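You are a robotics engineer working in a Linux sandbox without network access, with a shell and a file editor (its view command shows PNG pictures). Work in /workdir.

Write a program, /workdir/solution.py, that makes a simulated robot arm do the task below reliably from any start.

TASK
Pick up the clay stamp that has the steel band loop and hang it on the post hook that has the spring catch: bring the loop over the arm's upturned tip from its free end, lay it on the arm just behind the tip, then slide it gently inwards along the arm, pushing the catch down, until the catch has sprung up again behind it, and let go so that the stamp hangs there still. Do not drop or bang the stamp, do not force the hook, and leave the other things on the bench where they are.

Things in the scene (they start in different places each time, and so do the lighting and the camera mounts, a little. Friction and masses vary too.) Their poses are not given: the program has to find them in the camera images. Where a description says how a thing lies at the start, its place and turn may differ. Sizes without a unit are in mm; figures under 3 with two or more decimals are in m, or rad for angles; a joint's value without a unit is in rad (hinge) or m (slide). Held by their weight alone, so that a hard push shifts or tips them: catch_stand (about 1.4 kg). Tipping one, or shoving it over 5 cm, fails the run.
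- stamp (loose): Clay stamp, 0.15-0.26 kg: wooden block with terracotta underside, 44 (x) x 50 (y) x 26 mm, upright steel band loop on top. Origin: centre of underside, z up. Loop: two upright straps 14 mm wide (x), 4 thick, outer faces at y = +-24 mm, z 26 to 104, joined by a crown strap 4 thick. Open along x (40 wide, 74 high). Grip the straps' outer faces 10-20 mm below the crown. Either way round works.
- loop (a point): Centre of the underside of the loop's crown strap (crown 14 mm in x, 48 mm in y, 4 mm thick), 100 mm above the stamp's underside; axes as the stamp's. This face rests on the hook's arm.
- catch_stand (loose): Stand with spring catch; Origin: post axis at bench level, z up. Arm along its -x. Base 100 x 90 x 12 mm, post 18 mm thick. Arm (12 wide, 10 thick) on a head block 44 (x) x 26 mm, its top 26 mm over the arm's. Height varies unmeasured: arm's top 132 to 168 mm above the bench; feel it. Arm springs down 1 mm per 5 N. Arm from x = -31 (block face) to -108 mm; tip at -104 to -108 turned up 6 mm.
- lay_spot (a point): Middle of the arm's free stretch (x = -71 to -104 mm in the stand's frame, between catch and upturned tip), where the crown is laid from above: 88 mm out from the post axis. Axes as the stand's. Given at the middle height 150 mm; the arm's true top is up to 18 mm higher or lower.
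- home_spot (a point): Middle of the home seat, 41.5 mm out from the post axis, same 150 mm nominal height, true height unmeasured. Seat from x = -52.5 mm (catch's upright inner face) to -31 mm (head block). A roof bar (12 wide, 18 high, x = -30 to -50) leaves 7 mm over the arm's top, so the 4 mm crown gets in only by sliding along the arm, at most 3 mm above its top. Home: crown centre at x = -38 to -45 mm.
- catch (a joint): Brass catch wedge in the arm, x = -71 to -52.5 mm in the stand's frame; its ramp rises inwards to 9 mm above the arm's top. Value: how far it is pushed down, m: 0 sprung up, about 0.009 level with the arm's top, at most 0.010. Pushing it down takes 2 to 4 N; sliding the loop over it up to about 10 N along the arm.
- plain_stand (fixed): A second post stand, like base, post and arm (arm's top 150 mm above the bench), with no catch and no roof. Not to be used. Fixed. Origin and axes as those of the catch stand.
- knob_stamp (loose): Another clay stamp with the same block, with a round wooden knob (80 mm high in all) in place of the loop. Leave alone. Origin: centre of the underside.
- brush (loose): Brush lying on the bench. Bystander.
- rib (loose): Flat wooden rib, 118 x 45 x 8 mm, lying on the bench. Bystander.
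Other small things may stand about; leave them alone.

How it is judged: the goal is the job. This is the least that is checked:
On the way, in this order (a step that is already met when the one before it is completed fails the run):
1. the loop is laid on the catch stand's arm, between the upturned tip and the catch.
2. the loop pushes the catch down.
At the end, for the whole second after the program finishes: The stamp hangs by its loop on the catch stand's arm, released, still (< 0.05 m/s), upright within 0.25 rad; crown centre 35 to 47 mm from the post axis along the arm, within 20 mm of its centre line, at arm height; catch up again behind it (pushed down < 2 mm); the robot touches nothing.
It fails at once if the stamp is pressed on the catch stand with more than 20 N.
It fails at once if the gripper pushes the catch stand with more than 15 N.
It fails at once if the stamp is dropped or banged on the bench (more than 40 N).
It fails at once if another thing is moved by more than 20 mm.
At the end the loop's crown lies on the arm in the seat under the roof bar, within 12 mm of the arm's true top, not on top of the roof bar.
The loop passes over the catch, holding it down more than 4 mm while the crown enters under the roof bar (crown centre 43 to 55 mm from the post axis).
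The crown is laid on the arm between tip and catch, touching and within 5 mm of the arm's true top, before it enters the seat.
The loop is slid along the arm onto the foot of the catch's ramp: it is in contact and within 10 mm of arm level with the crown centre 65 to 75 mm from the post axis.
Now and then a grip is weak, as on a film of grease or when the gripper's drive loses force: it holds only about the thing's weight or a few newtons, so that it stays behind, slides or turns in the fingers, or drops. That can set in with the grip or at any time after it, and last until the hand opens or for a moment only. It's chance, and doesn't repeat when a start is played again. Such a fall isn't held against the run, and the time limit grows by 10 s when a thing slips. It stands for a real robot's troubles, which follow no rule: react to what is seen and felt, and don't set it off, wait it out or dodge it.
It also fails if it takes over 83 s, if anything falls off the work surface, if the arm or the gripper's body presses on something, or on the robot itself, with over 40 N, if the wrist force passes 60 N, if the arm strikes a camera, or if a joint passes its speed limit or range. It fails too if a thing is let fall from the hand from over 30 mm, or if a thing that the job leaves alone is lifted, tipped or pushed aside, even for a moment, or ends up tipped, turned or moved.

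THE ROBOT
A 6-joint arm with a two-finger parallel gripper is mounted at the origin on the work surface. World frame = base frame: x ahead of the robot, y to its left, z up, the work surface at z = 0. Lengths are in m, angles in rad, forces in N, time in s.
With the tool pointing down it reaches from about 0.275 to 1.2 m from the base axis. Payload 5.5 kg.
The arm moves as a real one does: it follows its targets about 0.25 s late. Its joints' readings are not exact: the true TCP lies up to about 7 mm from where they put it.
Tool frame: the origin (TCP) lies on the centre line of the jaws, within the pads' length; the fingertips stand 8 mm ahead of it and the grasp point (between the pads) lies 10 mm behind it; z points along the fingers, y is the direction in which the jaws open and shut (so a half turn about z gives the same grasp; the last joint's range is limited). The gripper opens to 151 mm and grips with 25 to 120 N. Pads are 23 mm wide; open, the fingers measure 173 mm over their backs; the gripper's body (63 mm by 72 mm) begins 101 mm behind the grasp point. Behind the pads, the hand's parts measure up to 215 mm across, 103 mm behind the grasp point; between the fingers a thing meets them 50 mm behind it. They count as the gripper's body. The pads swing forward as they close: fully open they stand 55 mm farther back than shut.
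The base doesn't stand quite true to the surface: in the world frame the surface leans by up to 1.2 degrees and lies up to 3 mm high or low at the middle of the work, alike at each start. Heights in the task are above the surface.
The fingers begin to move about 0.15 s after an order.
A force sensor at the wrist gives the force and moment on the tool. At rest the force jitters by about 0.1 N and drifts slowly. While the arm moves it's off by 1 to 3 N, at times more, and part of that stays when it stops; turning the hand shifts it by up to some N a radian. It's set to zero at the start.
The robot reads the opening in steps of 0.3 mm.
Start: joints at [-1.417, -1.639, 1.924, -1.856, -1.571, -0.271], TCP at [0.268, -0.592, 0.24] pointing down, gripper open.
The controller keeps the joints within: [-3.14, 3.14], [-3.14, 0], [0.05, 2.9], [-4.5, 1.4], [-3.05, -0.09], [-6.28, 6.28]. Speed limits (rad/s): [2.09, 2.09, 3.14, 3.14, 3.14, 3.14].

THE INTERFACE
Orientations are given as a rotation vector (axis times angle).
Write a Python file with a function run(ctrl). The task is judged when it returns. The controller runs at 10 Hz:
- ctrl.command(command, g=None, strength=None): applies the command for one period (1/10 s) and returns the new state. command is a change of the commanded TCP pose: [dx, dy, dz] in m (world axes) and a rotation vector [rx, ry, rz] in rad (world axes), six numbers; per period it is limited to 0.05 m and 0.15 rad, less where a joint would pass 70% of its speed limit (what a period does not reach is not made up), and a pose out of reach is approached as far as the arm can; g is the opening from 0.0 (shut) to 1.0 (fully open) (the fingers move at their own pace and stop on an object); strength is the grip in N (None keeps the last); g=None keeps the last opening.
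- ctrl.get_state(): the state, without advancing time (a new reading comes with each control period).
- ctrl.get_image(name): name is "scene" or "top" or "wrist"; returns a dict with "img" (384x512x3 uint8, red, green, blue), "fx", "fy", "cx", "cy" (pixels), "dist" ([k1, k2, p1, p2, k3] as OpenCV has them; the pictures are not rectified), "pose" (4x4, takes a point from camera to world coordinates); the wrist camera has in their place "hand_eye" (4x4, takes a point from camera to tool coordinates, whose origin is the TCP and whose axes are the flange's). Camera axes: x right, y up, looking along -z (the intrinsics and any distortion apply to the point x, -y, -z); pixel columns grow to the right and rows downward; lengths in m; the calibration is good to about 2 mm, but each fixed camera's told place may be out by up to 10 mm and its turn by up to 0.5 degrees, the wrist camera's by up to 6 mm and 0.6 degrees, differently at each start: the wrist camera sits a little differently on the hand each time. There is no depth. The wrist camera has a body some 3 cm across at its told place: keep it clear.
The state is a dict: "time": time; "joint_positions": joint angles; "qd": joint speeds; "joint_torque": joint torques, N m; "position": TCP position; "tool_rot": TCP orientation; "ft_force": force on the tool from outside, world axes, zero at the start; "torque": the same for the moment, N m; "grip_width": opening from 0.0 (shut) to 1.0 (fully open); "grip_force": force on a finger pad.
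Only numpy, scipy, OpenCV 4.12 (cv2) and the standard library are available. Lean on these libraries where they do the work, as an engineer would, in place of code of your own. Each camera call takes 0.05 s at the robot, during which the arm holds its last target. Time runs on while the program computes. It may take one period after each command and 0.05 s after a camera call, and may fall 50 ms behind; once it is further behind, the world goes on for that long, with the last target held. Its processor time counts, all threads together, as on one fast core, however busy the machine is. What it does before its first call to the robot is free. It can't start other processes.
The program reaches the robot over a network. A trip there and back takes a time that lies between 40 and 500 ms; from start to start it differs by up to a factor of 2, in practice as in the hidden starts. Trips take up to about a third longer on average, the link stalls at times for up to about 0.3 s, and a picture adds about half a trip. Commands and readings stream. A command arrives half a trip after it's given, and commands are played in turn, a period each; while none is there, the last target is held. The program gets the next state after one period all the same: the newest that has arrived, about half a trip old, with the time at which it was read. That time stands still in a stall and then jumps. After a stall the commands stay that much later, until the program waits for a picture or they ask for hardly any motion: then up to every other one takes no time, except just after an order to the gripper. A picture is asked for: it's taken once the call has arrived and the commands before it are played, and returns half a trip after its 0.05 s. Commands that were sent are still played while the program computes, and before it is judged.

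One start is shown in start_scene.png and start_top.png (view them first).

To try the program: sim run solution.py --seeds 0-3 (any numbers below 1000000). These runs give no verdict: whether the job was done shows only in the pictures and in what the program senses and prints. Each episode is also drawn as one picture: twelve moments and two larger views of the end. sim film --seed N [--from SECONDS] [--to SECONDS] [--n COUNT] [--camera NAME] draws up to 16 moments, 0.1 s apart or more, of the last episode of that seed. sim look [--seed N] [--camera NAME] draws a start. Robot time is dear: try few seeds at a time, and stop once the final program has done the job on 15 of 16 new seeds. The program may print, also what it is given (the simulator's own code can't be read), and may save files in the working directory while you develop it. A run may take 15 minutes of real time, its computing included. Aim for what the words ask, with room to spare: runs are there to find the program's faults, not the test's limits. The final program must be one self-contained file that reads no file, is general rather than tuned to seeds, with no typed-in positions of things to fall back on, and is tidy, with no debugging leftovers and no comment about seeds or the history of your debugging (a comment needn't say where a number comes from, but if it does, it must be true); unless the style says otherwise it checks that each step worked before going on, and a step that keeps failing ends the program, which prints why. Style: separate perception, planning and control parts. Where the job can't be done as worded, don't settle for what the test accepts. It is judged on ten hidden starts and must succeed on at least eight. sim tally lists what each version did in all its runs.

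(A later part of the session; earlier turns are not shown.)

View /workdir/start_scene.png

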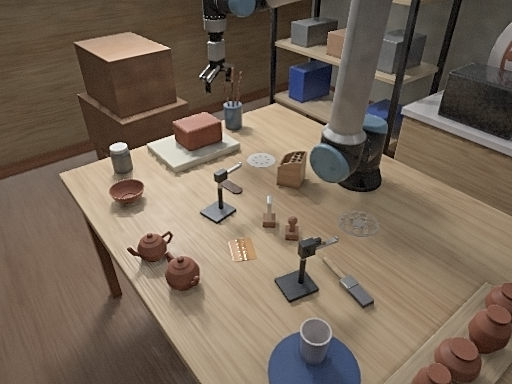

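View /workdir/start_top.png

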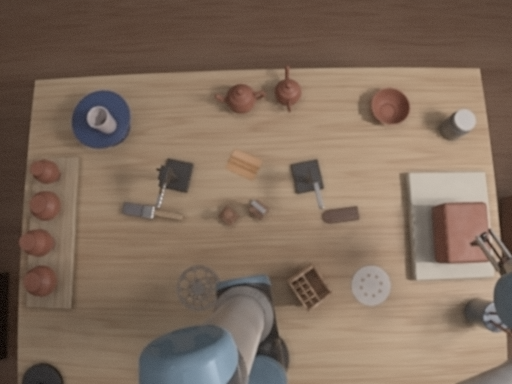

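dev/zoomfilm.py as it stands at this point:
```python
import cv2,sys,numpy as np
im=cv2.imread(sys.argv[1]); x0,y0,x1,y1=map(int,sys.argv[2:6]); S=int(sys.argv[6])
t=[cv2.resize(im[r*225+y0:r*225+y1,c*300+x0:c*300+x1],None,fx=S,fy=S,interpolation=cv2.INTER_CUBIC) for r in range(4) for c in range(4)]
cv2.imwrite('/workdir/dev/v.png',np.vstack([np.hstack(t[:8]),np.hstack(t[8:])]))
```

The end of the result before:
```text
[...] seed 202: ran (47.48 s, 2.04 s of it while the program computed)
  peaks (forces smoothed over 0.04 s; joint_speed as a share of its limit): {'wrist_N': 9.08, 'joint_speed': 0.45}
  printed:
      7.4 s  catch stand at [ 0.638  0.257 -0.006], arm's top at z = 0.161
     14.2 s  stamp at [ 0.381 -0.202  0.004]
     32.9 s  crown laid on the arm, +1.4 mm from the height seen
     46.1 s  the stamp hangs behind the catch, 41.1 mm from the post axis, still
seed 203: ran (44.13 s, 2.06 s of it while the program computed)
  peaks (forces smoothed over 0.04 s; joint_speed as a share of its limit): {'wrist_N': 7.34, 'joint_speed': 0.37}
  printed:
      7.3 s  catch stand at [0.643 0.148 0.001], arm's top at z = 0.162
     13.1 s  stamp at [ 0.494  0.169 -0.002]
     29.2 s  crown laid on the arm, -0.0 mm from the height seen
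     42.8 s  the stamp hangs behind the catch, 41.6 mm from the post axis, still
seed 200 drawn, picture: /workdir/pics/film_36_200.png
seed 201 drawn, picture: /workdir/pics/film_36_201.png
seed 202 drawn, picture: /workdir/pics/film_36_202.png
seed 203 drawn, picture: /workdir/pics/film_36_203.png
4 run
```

```bash
cd /workdir && cat > dev/ends.py <<'E'
import cv2,sys,glob,numpy as np,os
ims=[]
for s in sys.argv[1:]:
    f=max(glob.glob(f'/workdir/pics/film_*_{s}.png'),key=os.path.getmtime); im=cv2.imread(f)
    a=im[675:1125,:600]; b=cv2.resize(im[450:675,900:1200],(600,450),interpolation=cv2.INTER_CUBIC)
    c=np.hstack([b,a]); cv2.putText(c,s,(500,440),0,1,(0,255,0),2); ims.append(c)
while len(ims)%2: ims.append(ims[0]*0)
cv2.imwrite('/workdir/dev/v.png',np.vstack([np.hstack(ims[i:i+2]) for i in range(0,len(ims),2)]))
E
python3 dev/ends.py 200 201 202 203
```

View /workdir/dev/v.png

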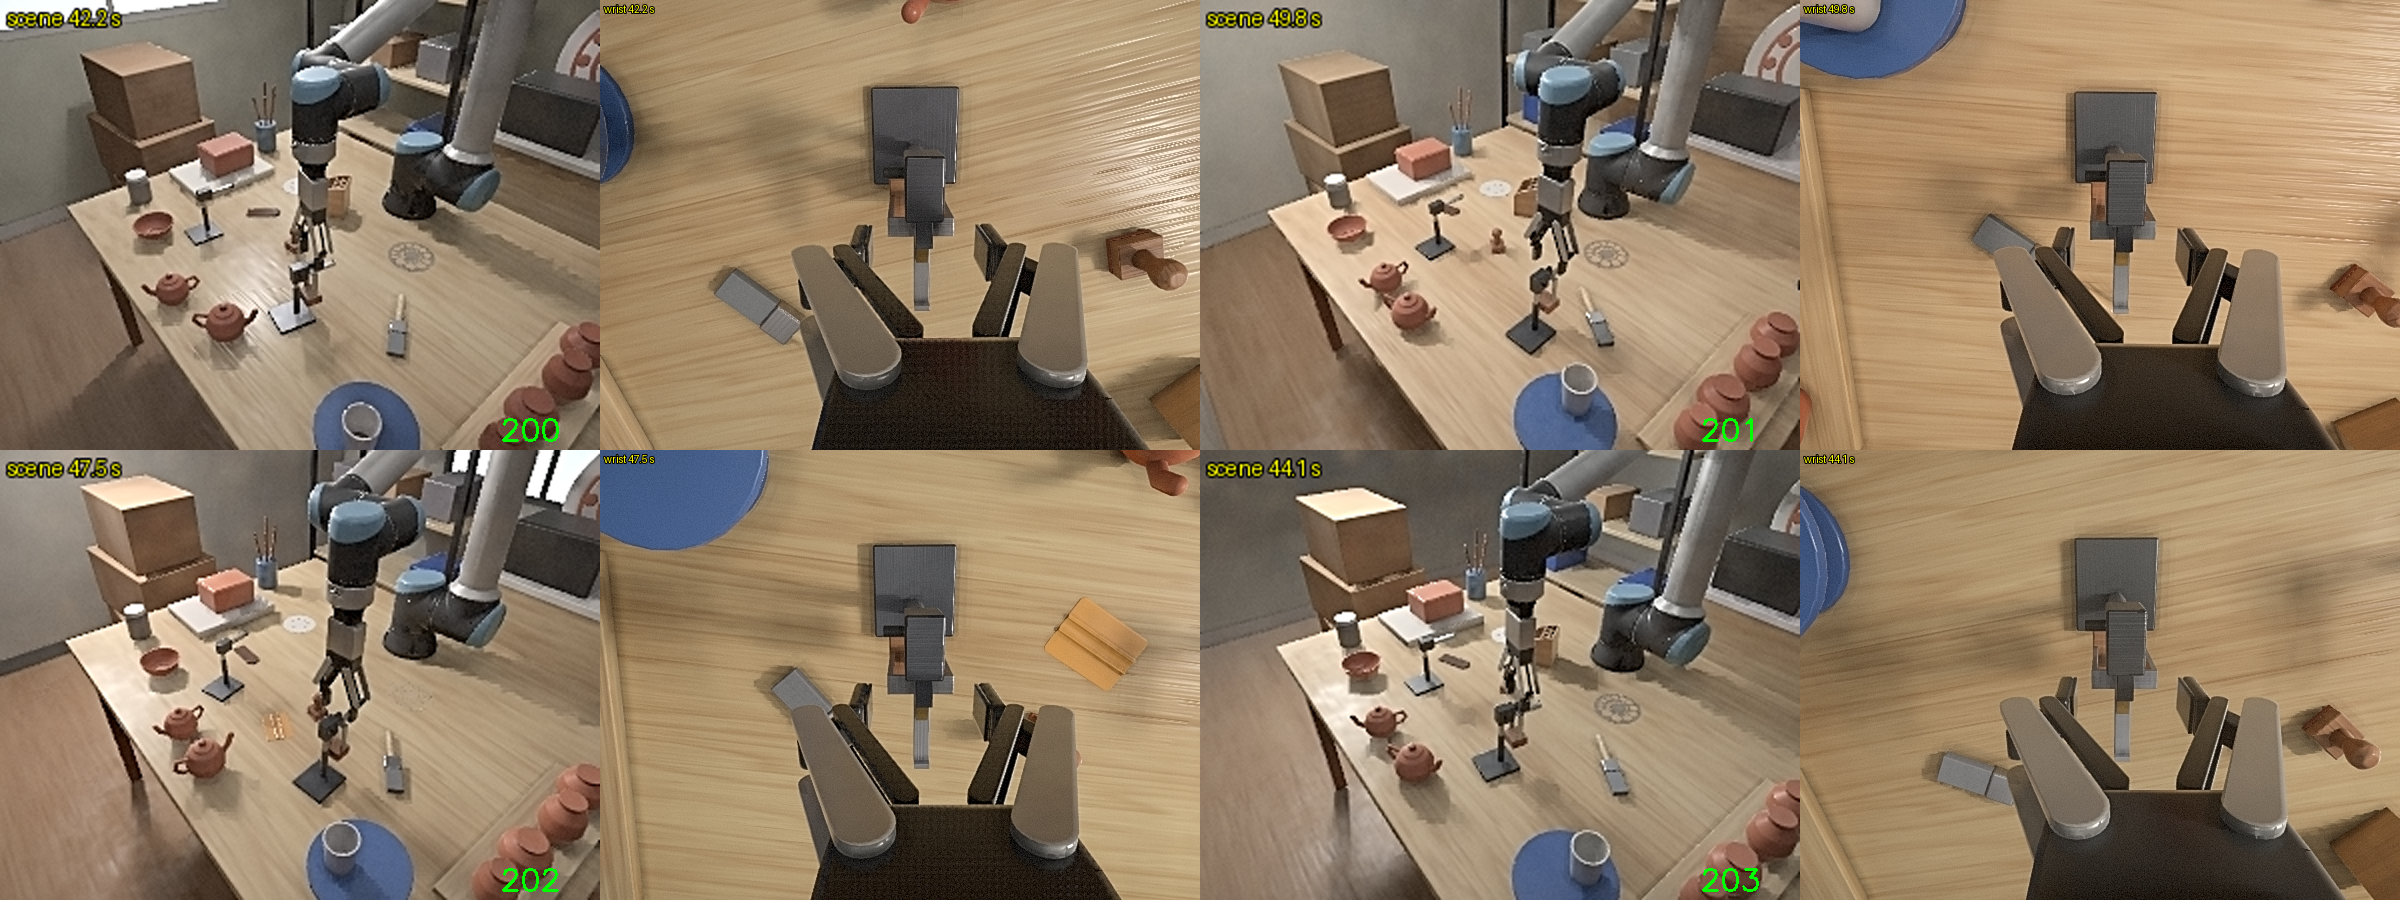

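```bash
cd /workdir && sim run solution.py --seeds 204-209 2>&1 | cut -c1-200; python3 dev/ends.py 204 205 206 207 208 209
```

View /workdir/dev/v.png

```text
seed 204: ran (54.08 s, 2.16 s of it while the program computed)
  peaks (forces smoothed over 0.04 s; joint_speed as a share of its limit): {'wrist_N': 8.48, 'joint_speed': 0.37}
  printed:
      8.0 s  catch stand at [ 0.671  0.223 -0.009], arm's top at z = 0.156
     14.0 s  stamp at [ 0.541  0.125 -0.   ]
     18.2 s  the stamp has left the fingers; gripping anew
     39.2 s  crown laid on the arm, -0.2 mm from the height seen
     52.7 s  the stamp hangs behind the catch, 41.4 mm from the post axis, still
seed 205: ran (45.41 s, 2.17 s of it while the program computed)
  peaks (forces smoothed over 0.04 s; joint_speed as a share of its limit): {'wrist_N': 6.86, 'joint_speed': 0.43}
  printed:
      7.7 s  catch stand at [ 0.681  0.175 -0.006], arm's top at z = 0.163
     14.1 s  stamp at [ 0.621 -0.013 -0.001]
     31.9 s  crown laid on the arm, +1.8 mm from the height seen
     44.0 s  the stamp hangs behind the catch, 41.0 mm from the post axis, still
seed 206: ran (54.78 s, 2.12 s of it while the program computed)
  peaks (forces smoothed over 0.04 s; joint_speed as a share of its limit): {'wrist_N': 7.87, 'joint_speed': 0.44}
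  printed:
      8.1 s  catch stand at [ 0.594  0.338 -0.009], arm's top at z = 0.159
     15.3 s  stamp at [ 0.55   0.111 -0.001]
     19.4 s  the stamp has left the fingers; gripping anew
     41.3 s  crown laid on the arm, +1.1 mm from the height seen
     53.4 s  the stamp hangs behind the catch, 40.9 mm from the post axis, still
seed 207: ran (64.69 s, 2.87 s of it while the program computed)
  peaks (forces smoothed over 0.04 s; joint_speed as a share of its limit): {'wrist_N': 9.82, 'joint_speed': 0.36}
  printed:
      7.5 s  catch stand at [ 0.592  0.181 -0.006], arm's top at z = 0.166
     13.9 s  stamp at [ 0.395 -0.163  0.004]
     33.4 s  crown laid on the arm, +1.5 mm from the height seen
     41.8 s  the crown stayed behind at the catch; gripping anew
     51.2 s  crown laid on the arm, +0.6 mm from the height seen
     63.3 s  the stamp hangs behind the catch, 41.1 mm from the post axis, still
seed 208: ran (48.03 s, 2.06 s of it while the program computed)
  peaks (forces smoothed over 0.04 s; joint_speed as a share of its limit): {'wrist_N': 10.62, 'joint_speed': 0.38}
  printed:
      7.3 s  catch stand at [ 0.64   0.246 -0.005], arm's top at z = 0.134
     13.6 s  stamp at [ 0.4   -0.14   0.005]
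     31.0 s  crown laid on the arm, +2.4 mm from the height seen
     46.7 s  the stamp hangs behind the catch, 41.0 mm from the post axis, still
seed 209: ran (47.08 s, 2.01 s of it while the program computed)
  peaks (forces smoothed over 0.04 s; joint_speed as a share of its limit): {'wrist_N': 8.52, 'joint_speed': 0.38}
  printed:
      7.5 s  catch stand at [ 0.677 -0.226 -0.002], arm's top at z = 0.145
     13.2 s  stamp at [ 0.62  -0.031  0.001]
     30.2 s  crown laid on the arm, +2.1 mm from the height seen
     45.7 s  the stamp hangs behind the catch, 41.3 mm from the post axis, still
seed 204 drawn, picture: /workdir/pics/film_42_204.png
seed 205 drawn, picture: /workdir/pics/film_42_205.png
seed 206 drawn, picture: /workdir/pics/film_42_206.png
seed 207 drawn, picture: /workdir/pics/film_42_207.png
seed 208 drawn, picture: /workdir/pics/film_42_208.png
seed 209 drawn, picture: /workdir/pics/film_42_209.png
6 run
```

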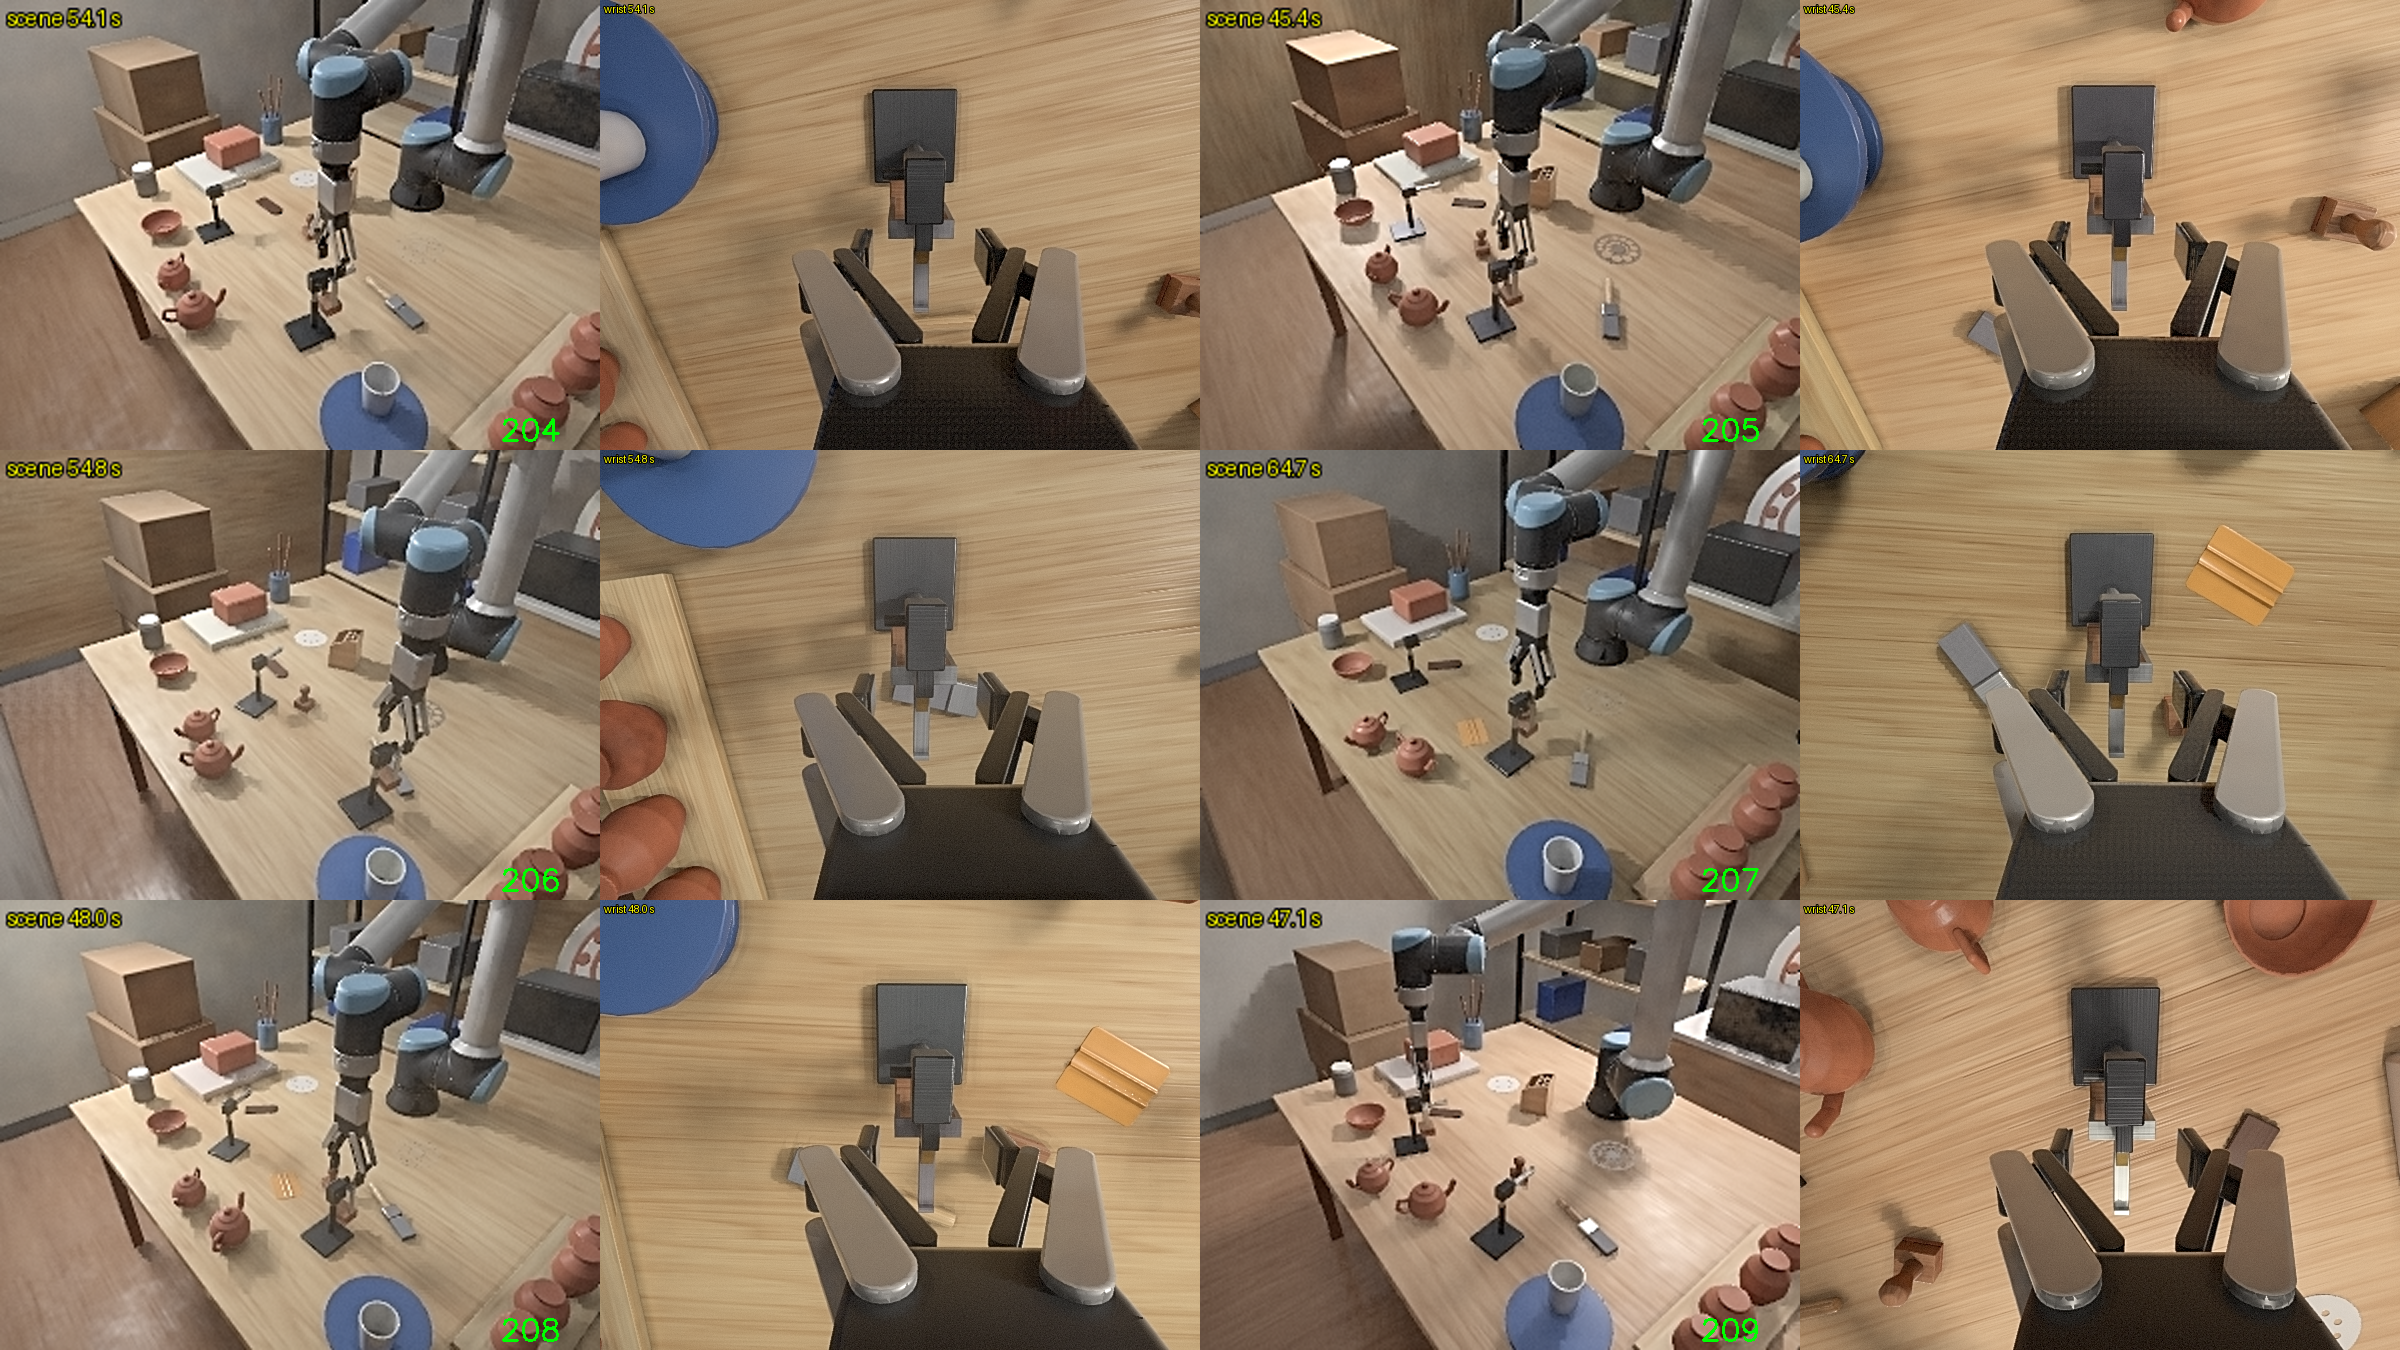

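```bash
cd /workdir && sim tally | tail -3; sim film --seed 204 --from 16.2 --to 20 --n 12 --camera wrist; sim film --seed 207 --from 35 --to 46 --n 12 --camera wrist
```

```text
version 10, dev/rec.py: 6 runs, on seeds 100-105; peak wrist force 8 N, highest fall 0 mm, largest shift of a thing to be left alone 0 mm
version 11, dev/rec.py: 2 runs, on seeds 8-9; peak wrist force 5 N, highest fall 0 mm, largest shift of a thing to be left alone 0 mm
version 12, solution.py as it stands: 10 runs, on seeds 200-209; peak wrist force 11 N, highest fall 0 mm, largest shift of a thing to be left alone 0 mm
picture: /workdir/pics/part_4_204.png
picture: /workdir/pics/part_5_207.png
```

View /workdir/pics/part_4_204.png

View /workdir/pics/part_5_207.png

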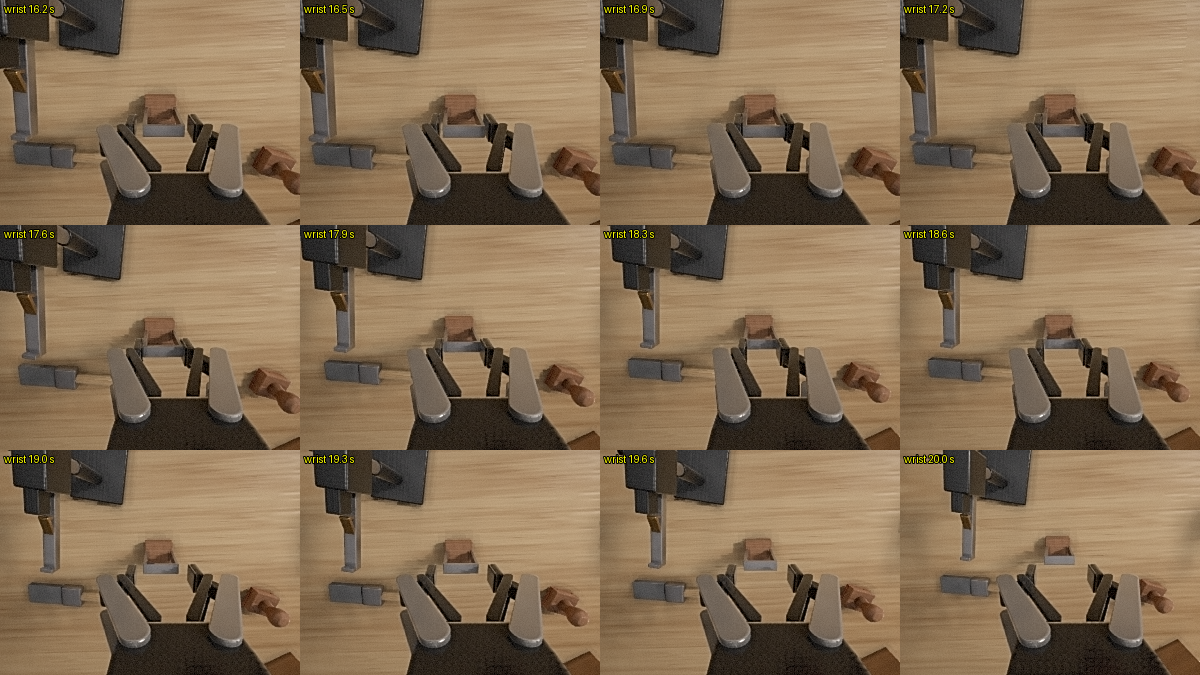

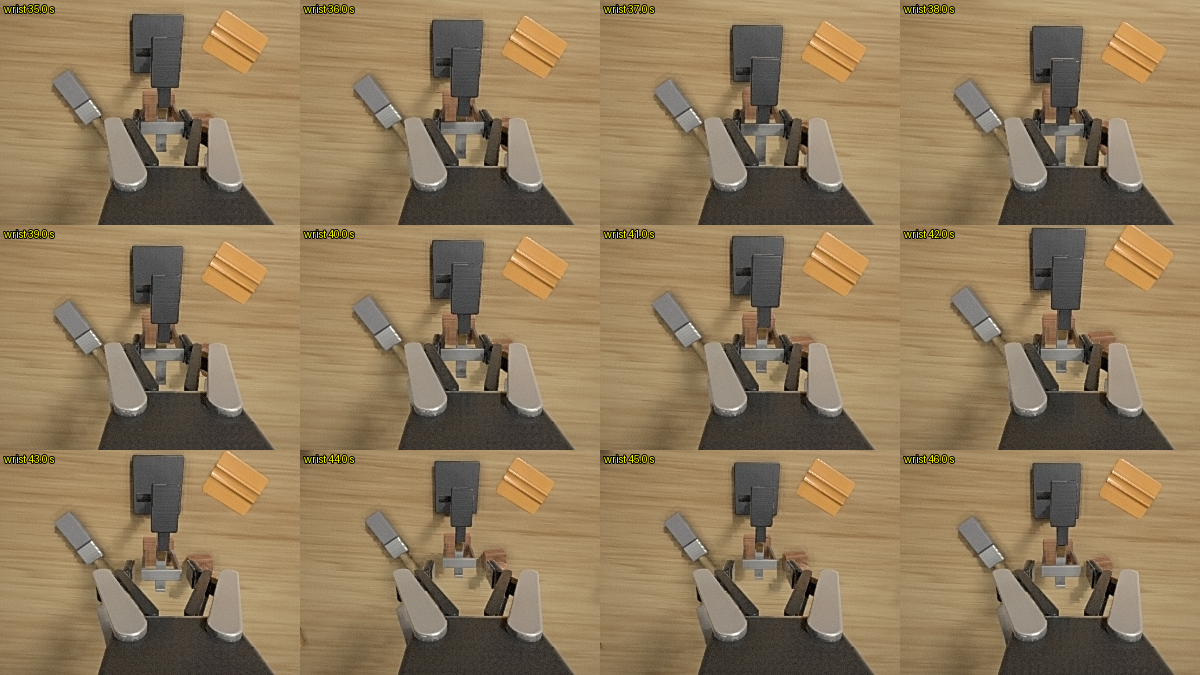

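```bash
cd /workdir && sim run solution.py --seeds 210-215 2>&1 | cut -c1-200; python3 dev/ends.py 210 211 212 213 214 215; sim tally | tail -2
```

View /workdir/dev/v.png

```text
seed 210: ran (52.86 s, 2.89 s of it while the program computed)
  peaks (forces smoothed over 0.04 s; joint_speed as a share of its limit): {'wrist_N': 10.22, 'joint_speed': 0.4}
  printed:
      7.6 s  catch stand at [ 0.553 -0.178  0.001], arm's top at z = 0.157
     15.0 s  stamp at [ 0.381 -0.215  0.003]
     32.8 s  crown laid on the arm, +0.3 mm from the height seen
    stopped: there is no room for the hand around the stamp
seed 211: ran (49.16 s, 2.33 s of it while the program computed)
  peaks (forces smoothed over 0.04 s; joint_speed as a share of its limit): {'wrist_N': 9.17, 'joint_speed': 0.32}
  printed:
      7.4 s  catch stand at [ 0.596  0.105 -0.004], arm's top at z = 0.154
     13.6 s  stamp at [ 0.491 -0.127  0.001]
     32.6 s  crown laid on the arm, +0.0 mm from the height seen
     47.8 s  the stamp hangs behind the catch, 41.6 mm from the post axis, still
seed 212: ran (48.82 s, 2.16 s of it while the program computed)
  peaks (forces smoothed over 0.04 s; joint_speed as a share of its limit): {'wrist_N': 9.11, 'joint_speed': 0.39}
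  printed:
      7.5 s  catch stand at [ 0.633 -0.183 -0.004], arm's top at z = 0.159
     13.5 s  stamp at [ 0.534  0.018 -0.004]
     32.5 s  crown laid on the arm, -1.9 mm from the height seen
     47.5 s  the stamp hangs behind the catch, 40.7 mm from the post axis, still
seed 213: ran (49.07 s, 2.23 s of it while the program computed)
  peaks (forces smoothed over 0.04 s; joint_speed as a share of its limit): {'wrist_N': 8.79, 'joint_speed': 0.39}
  printed:
      7.5 s  catch stand at [ 0.64  -0.23   0.001], arm's top at z = 0.135
     14.5 s  stamp at [ 0.488  0.172 -0.   ]
     33.5 s  crown laid on the arm, +1.5 mm from the height seen
     47.7 s  the stamp hangs behind the catch, 41.5 mm from the post axis, still
seed 214: ran (47.25 s, 2.08 s of it while the program computed)
  peaks (forces smoothed over 0.04 s; joint_speed as a share of its limit): {'wrist_N': 7.14, 'joint_speed': 0.45}
  printed:
      8.0 s  catch stand at [ 0.529  0.335 -0.006], arm's top at z = 0.154
     14.1 s  stamp at [0.474 0.049 0.005]
     30.6 s  crown laid on the arm, +4.2 mm from the height seen
     45.9 s  the stamp hangs behind the catch, 41.3 mm from the post axis, still
seed 215: ran (51.59 s, 2.12 s of it while the program computed)
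  peaks (forces smoothed over 0.04 s; joint_speed as a share of its limit): {'wrist_N': 7.24, 'joint_speed': 0.39}
  printed:
      7.2 s  catch stand at [0.663 0.247 0.001], arm's top at z = 0.140
     14.2 s  stamp at [0.471 0.117 0.   ]
     18.1 s  the stamp has left the fingers; gripping anew
     37.6 s  crown laid on the arm, -0.6 mm from the height seen
     50.2 s  the stamp hangs behind the catch, 41.6 mm from the post axis, still
seed 210 drawn, picture: /workdir/pics/film_48_210.png
seed 211 drawn, picture: /workdir/pics/film_48_211.png
seed 212 drawn, picture: /workdir/pics/film_48_212.png
seed 213 drawn, picture: /workdir/pics/film_48_213.png
seed 214 drawn, picture: /workdir/pics/film_48_214.png
seed 215 drawn, picture: /workdir/pics/film_48_215.png
6 run
version 11, dev/rec.py: 2 runs, on seeds 8-9; peak wrist force 5 N, highest fall 0 mm, largest shift of a thing to be left alone 0 mm
version 12, solution.py as it stands: 16 runs, on seeds 200-215; peak wrist force 11 N, highest fall 0 mm, largest shift of a thing to be left alone 0 mm
```

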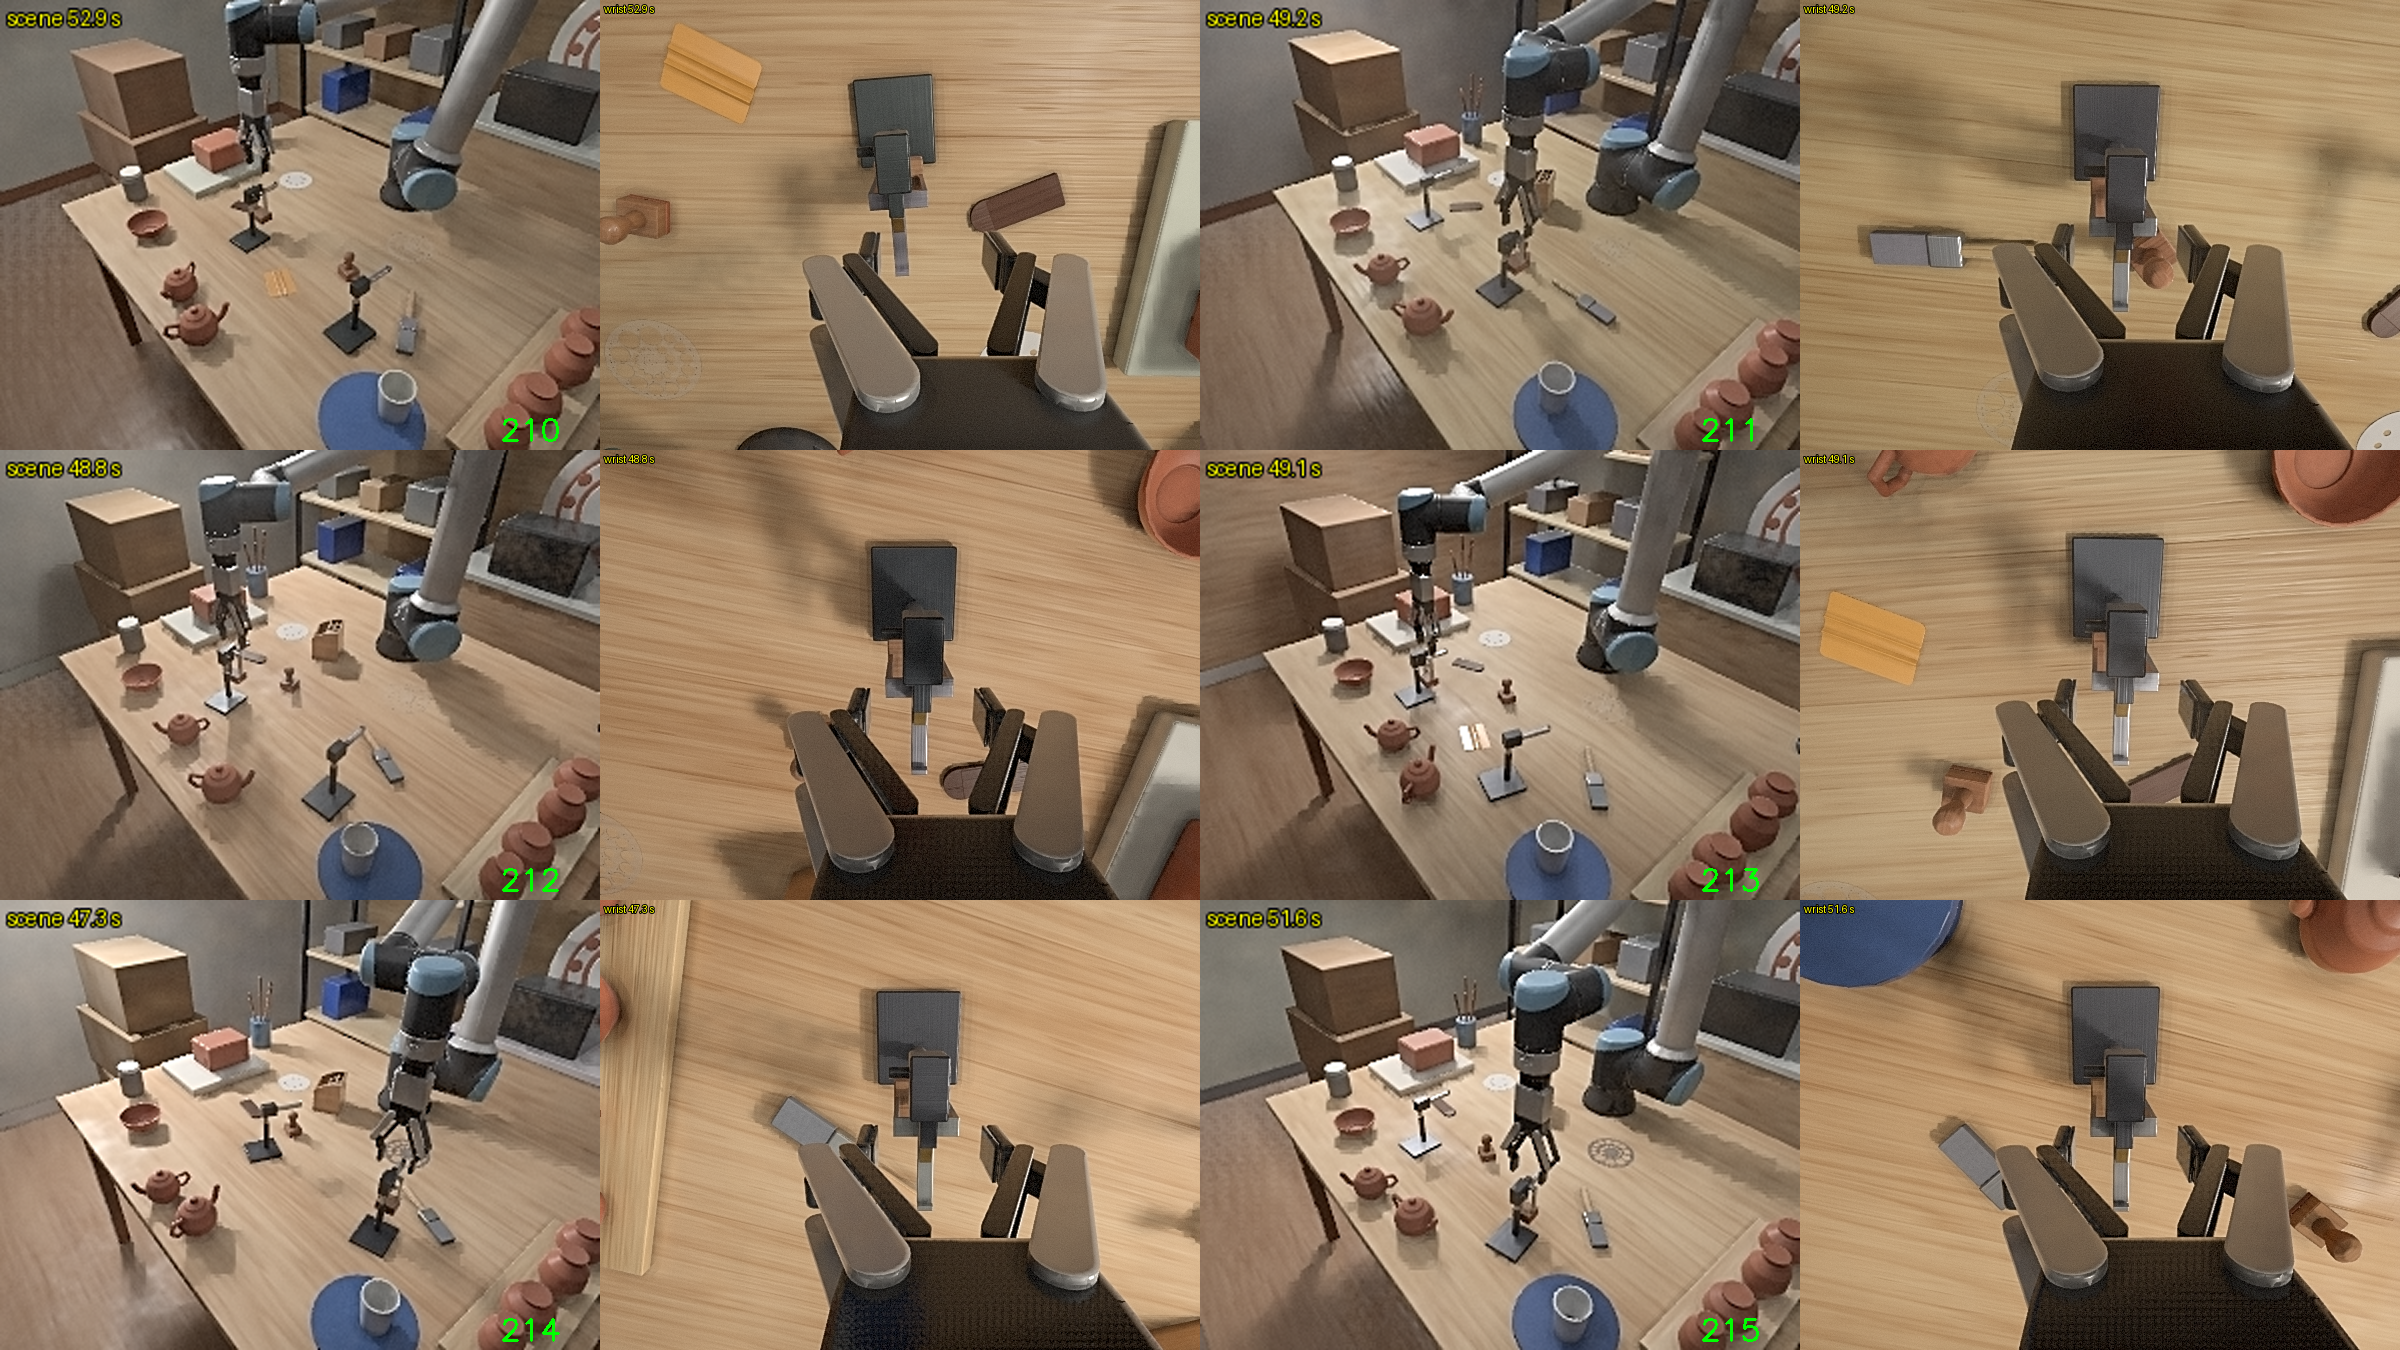

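```bash
cd /workdir && sim film --seed 210 --from 32 --to 52.8 --n 16 --camera wrist; sim film --seed 210 --from 51.4 --to 52.8 --n 4 --camera wrist
```

```text
picture: /workdir/pics/part_6_210.png
picture: /workdir/pics/part_7_210.png
```

View /workdir/pics/part_6_210.png

View /workdir/pics/part_7_210.png

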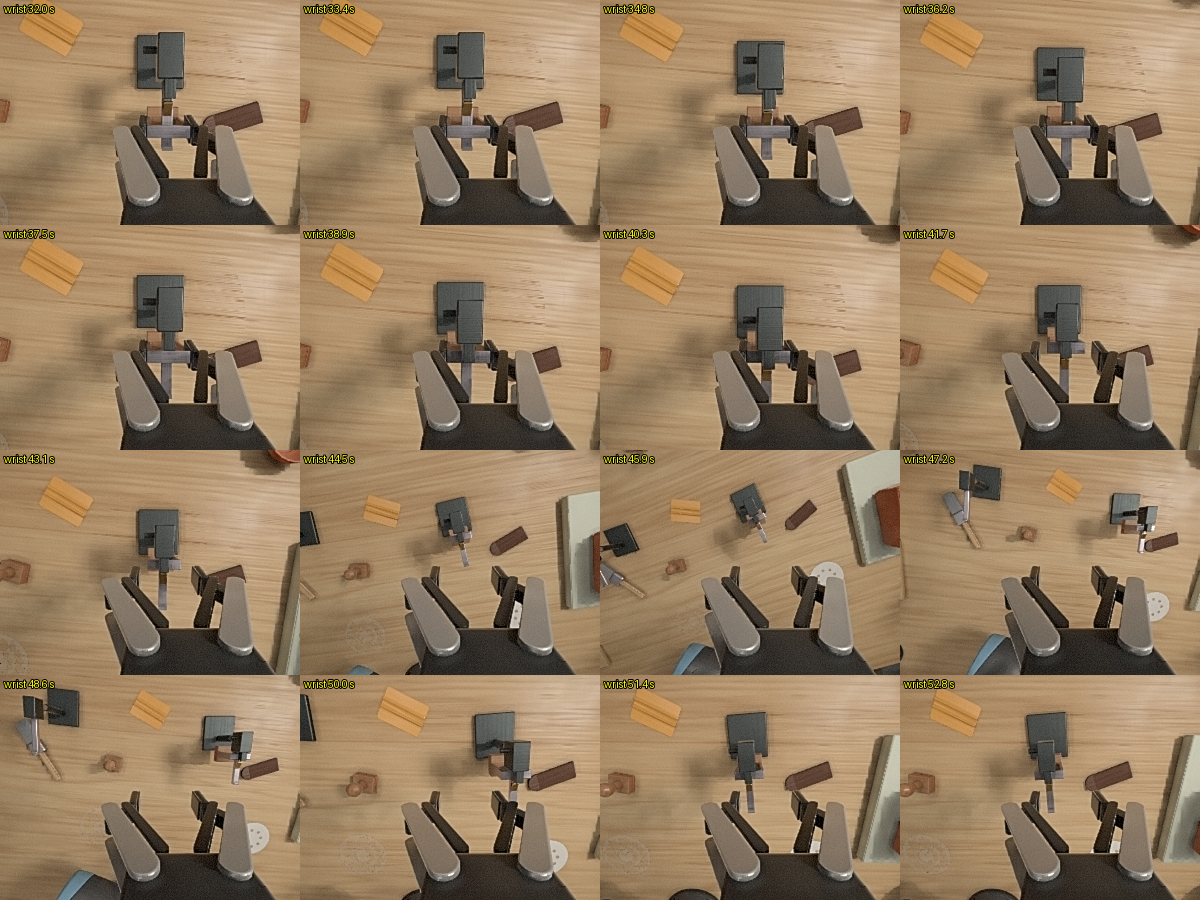

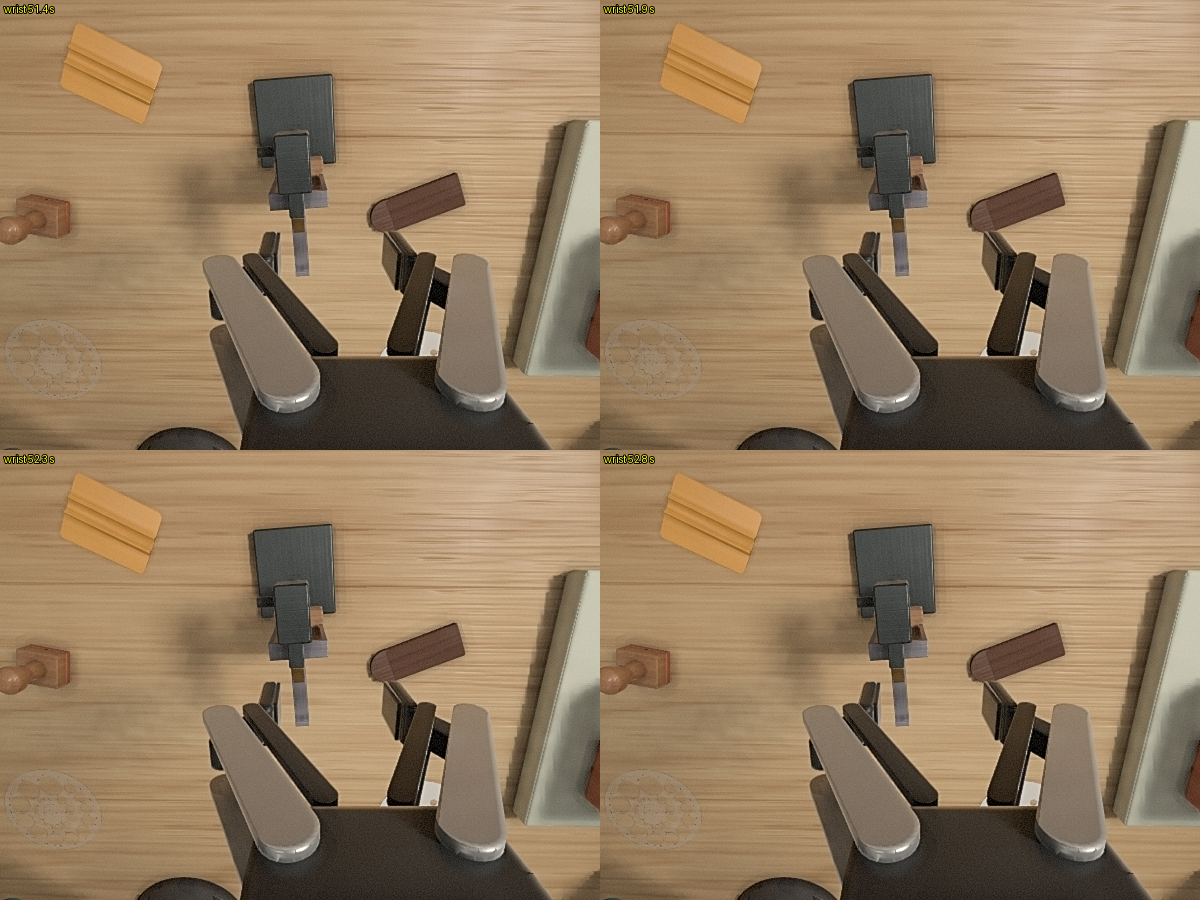

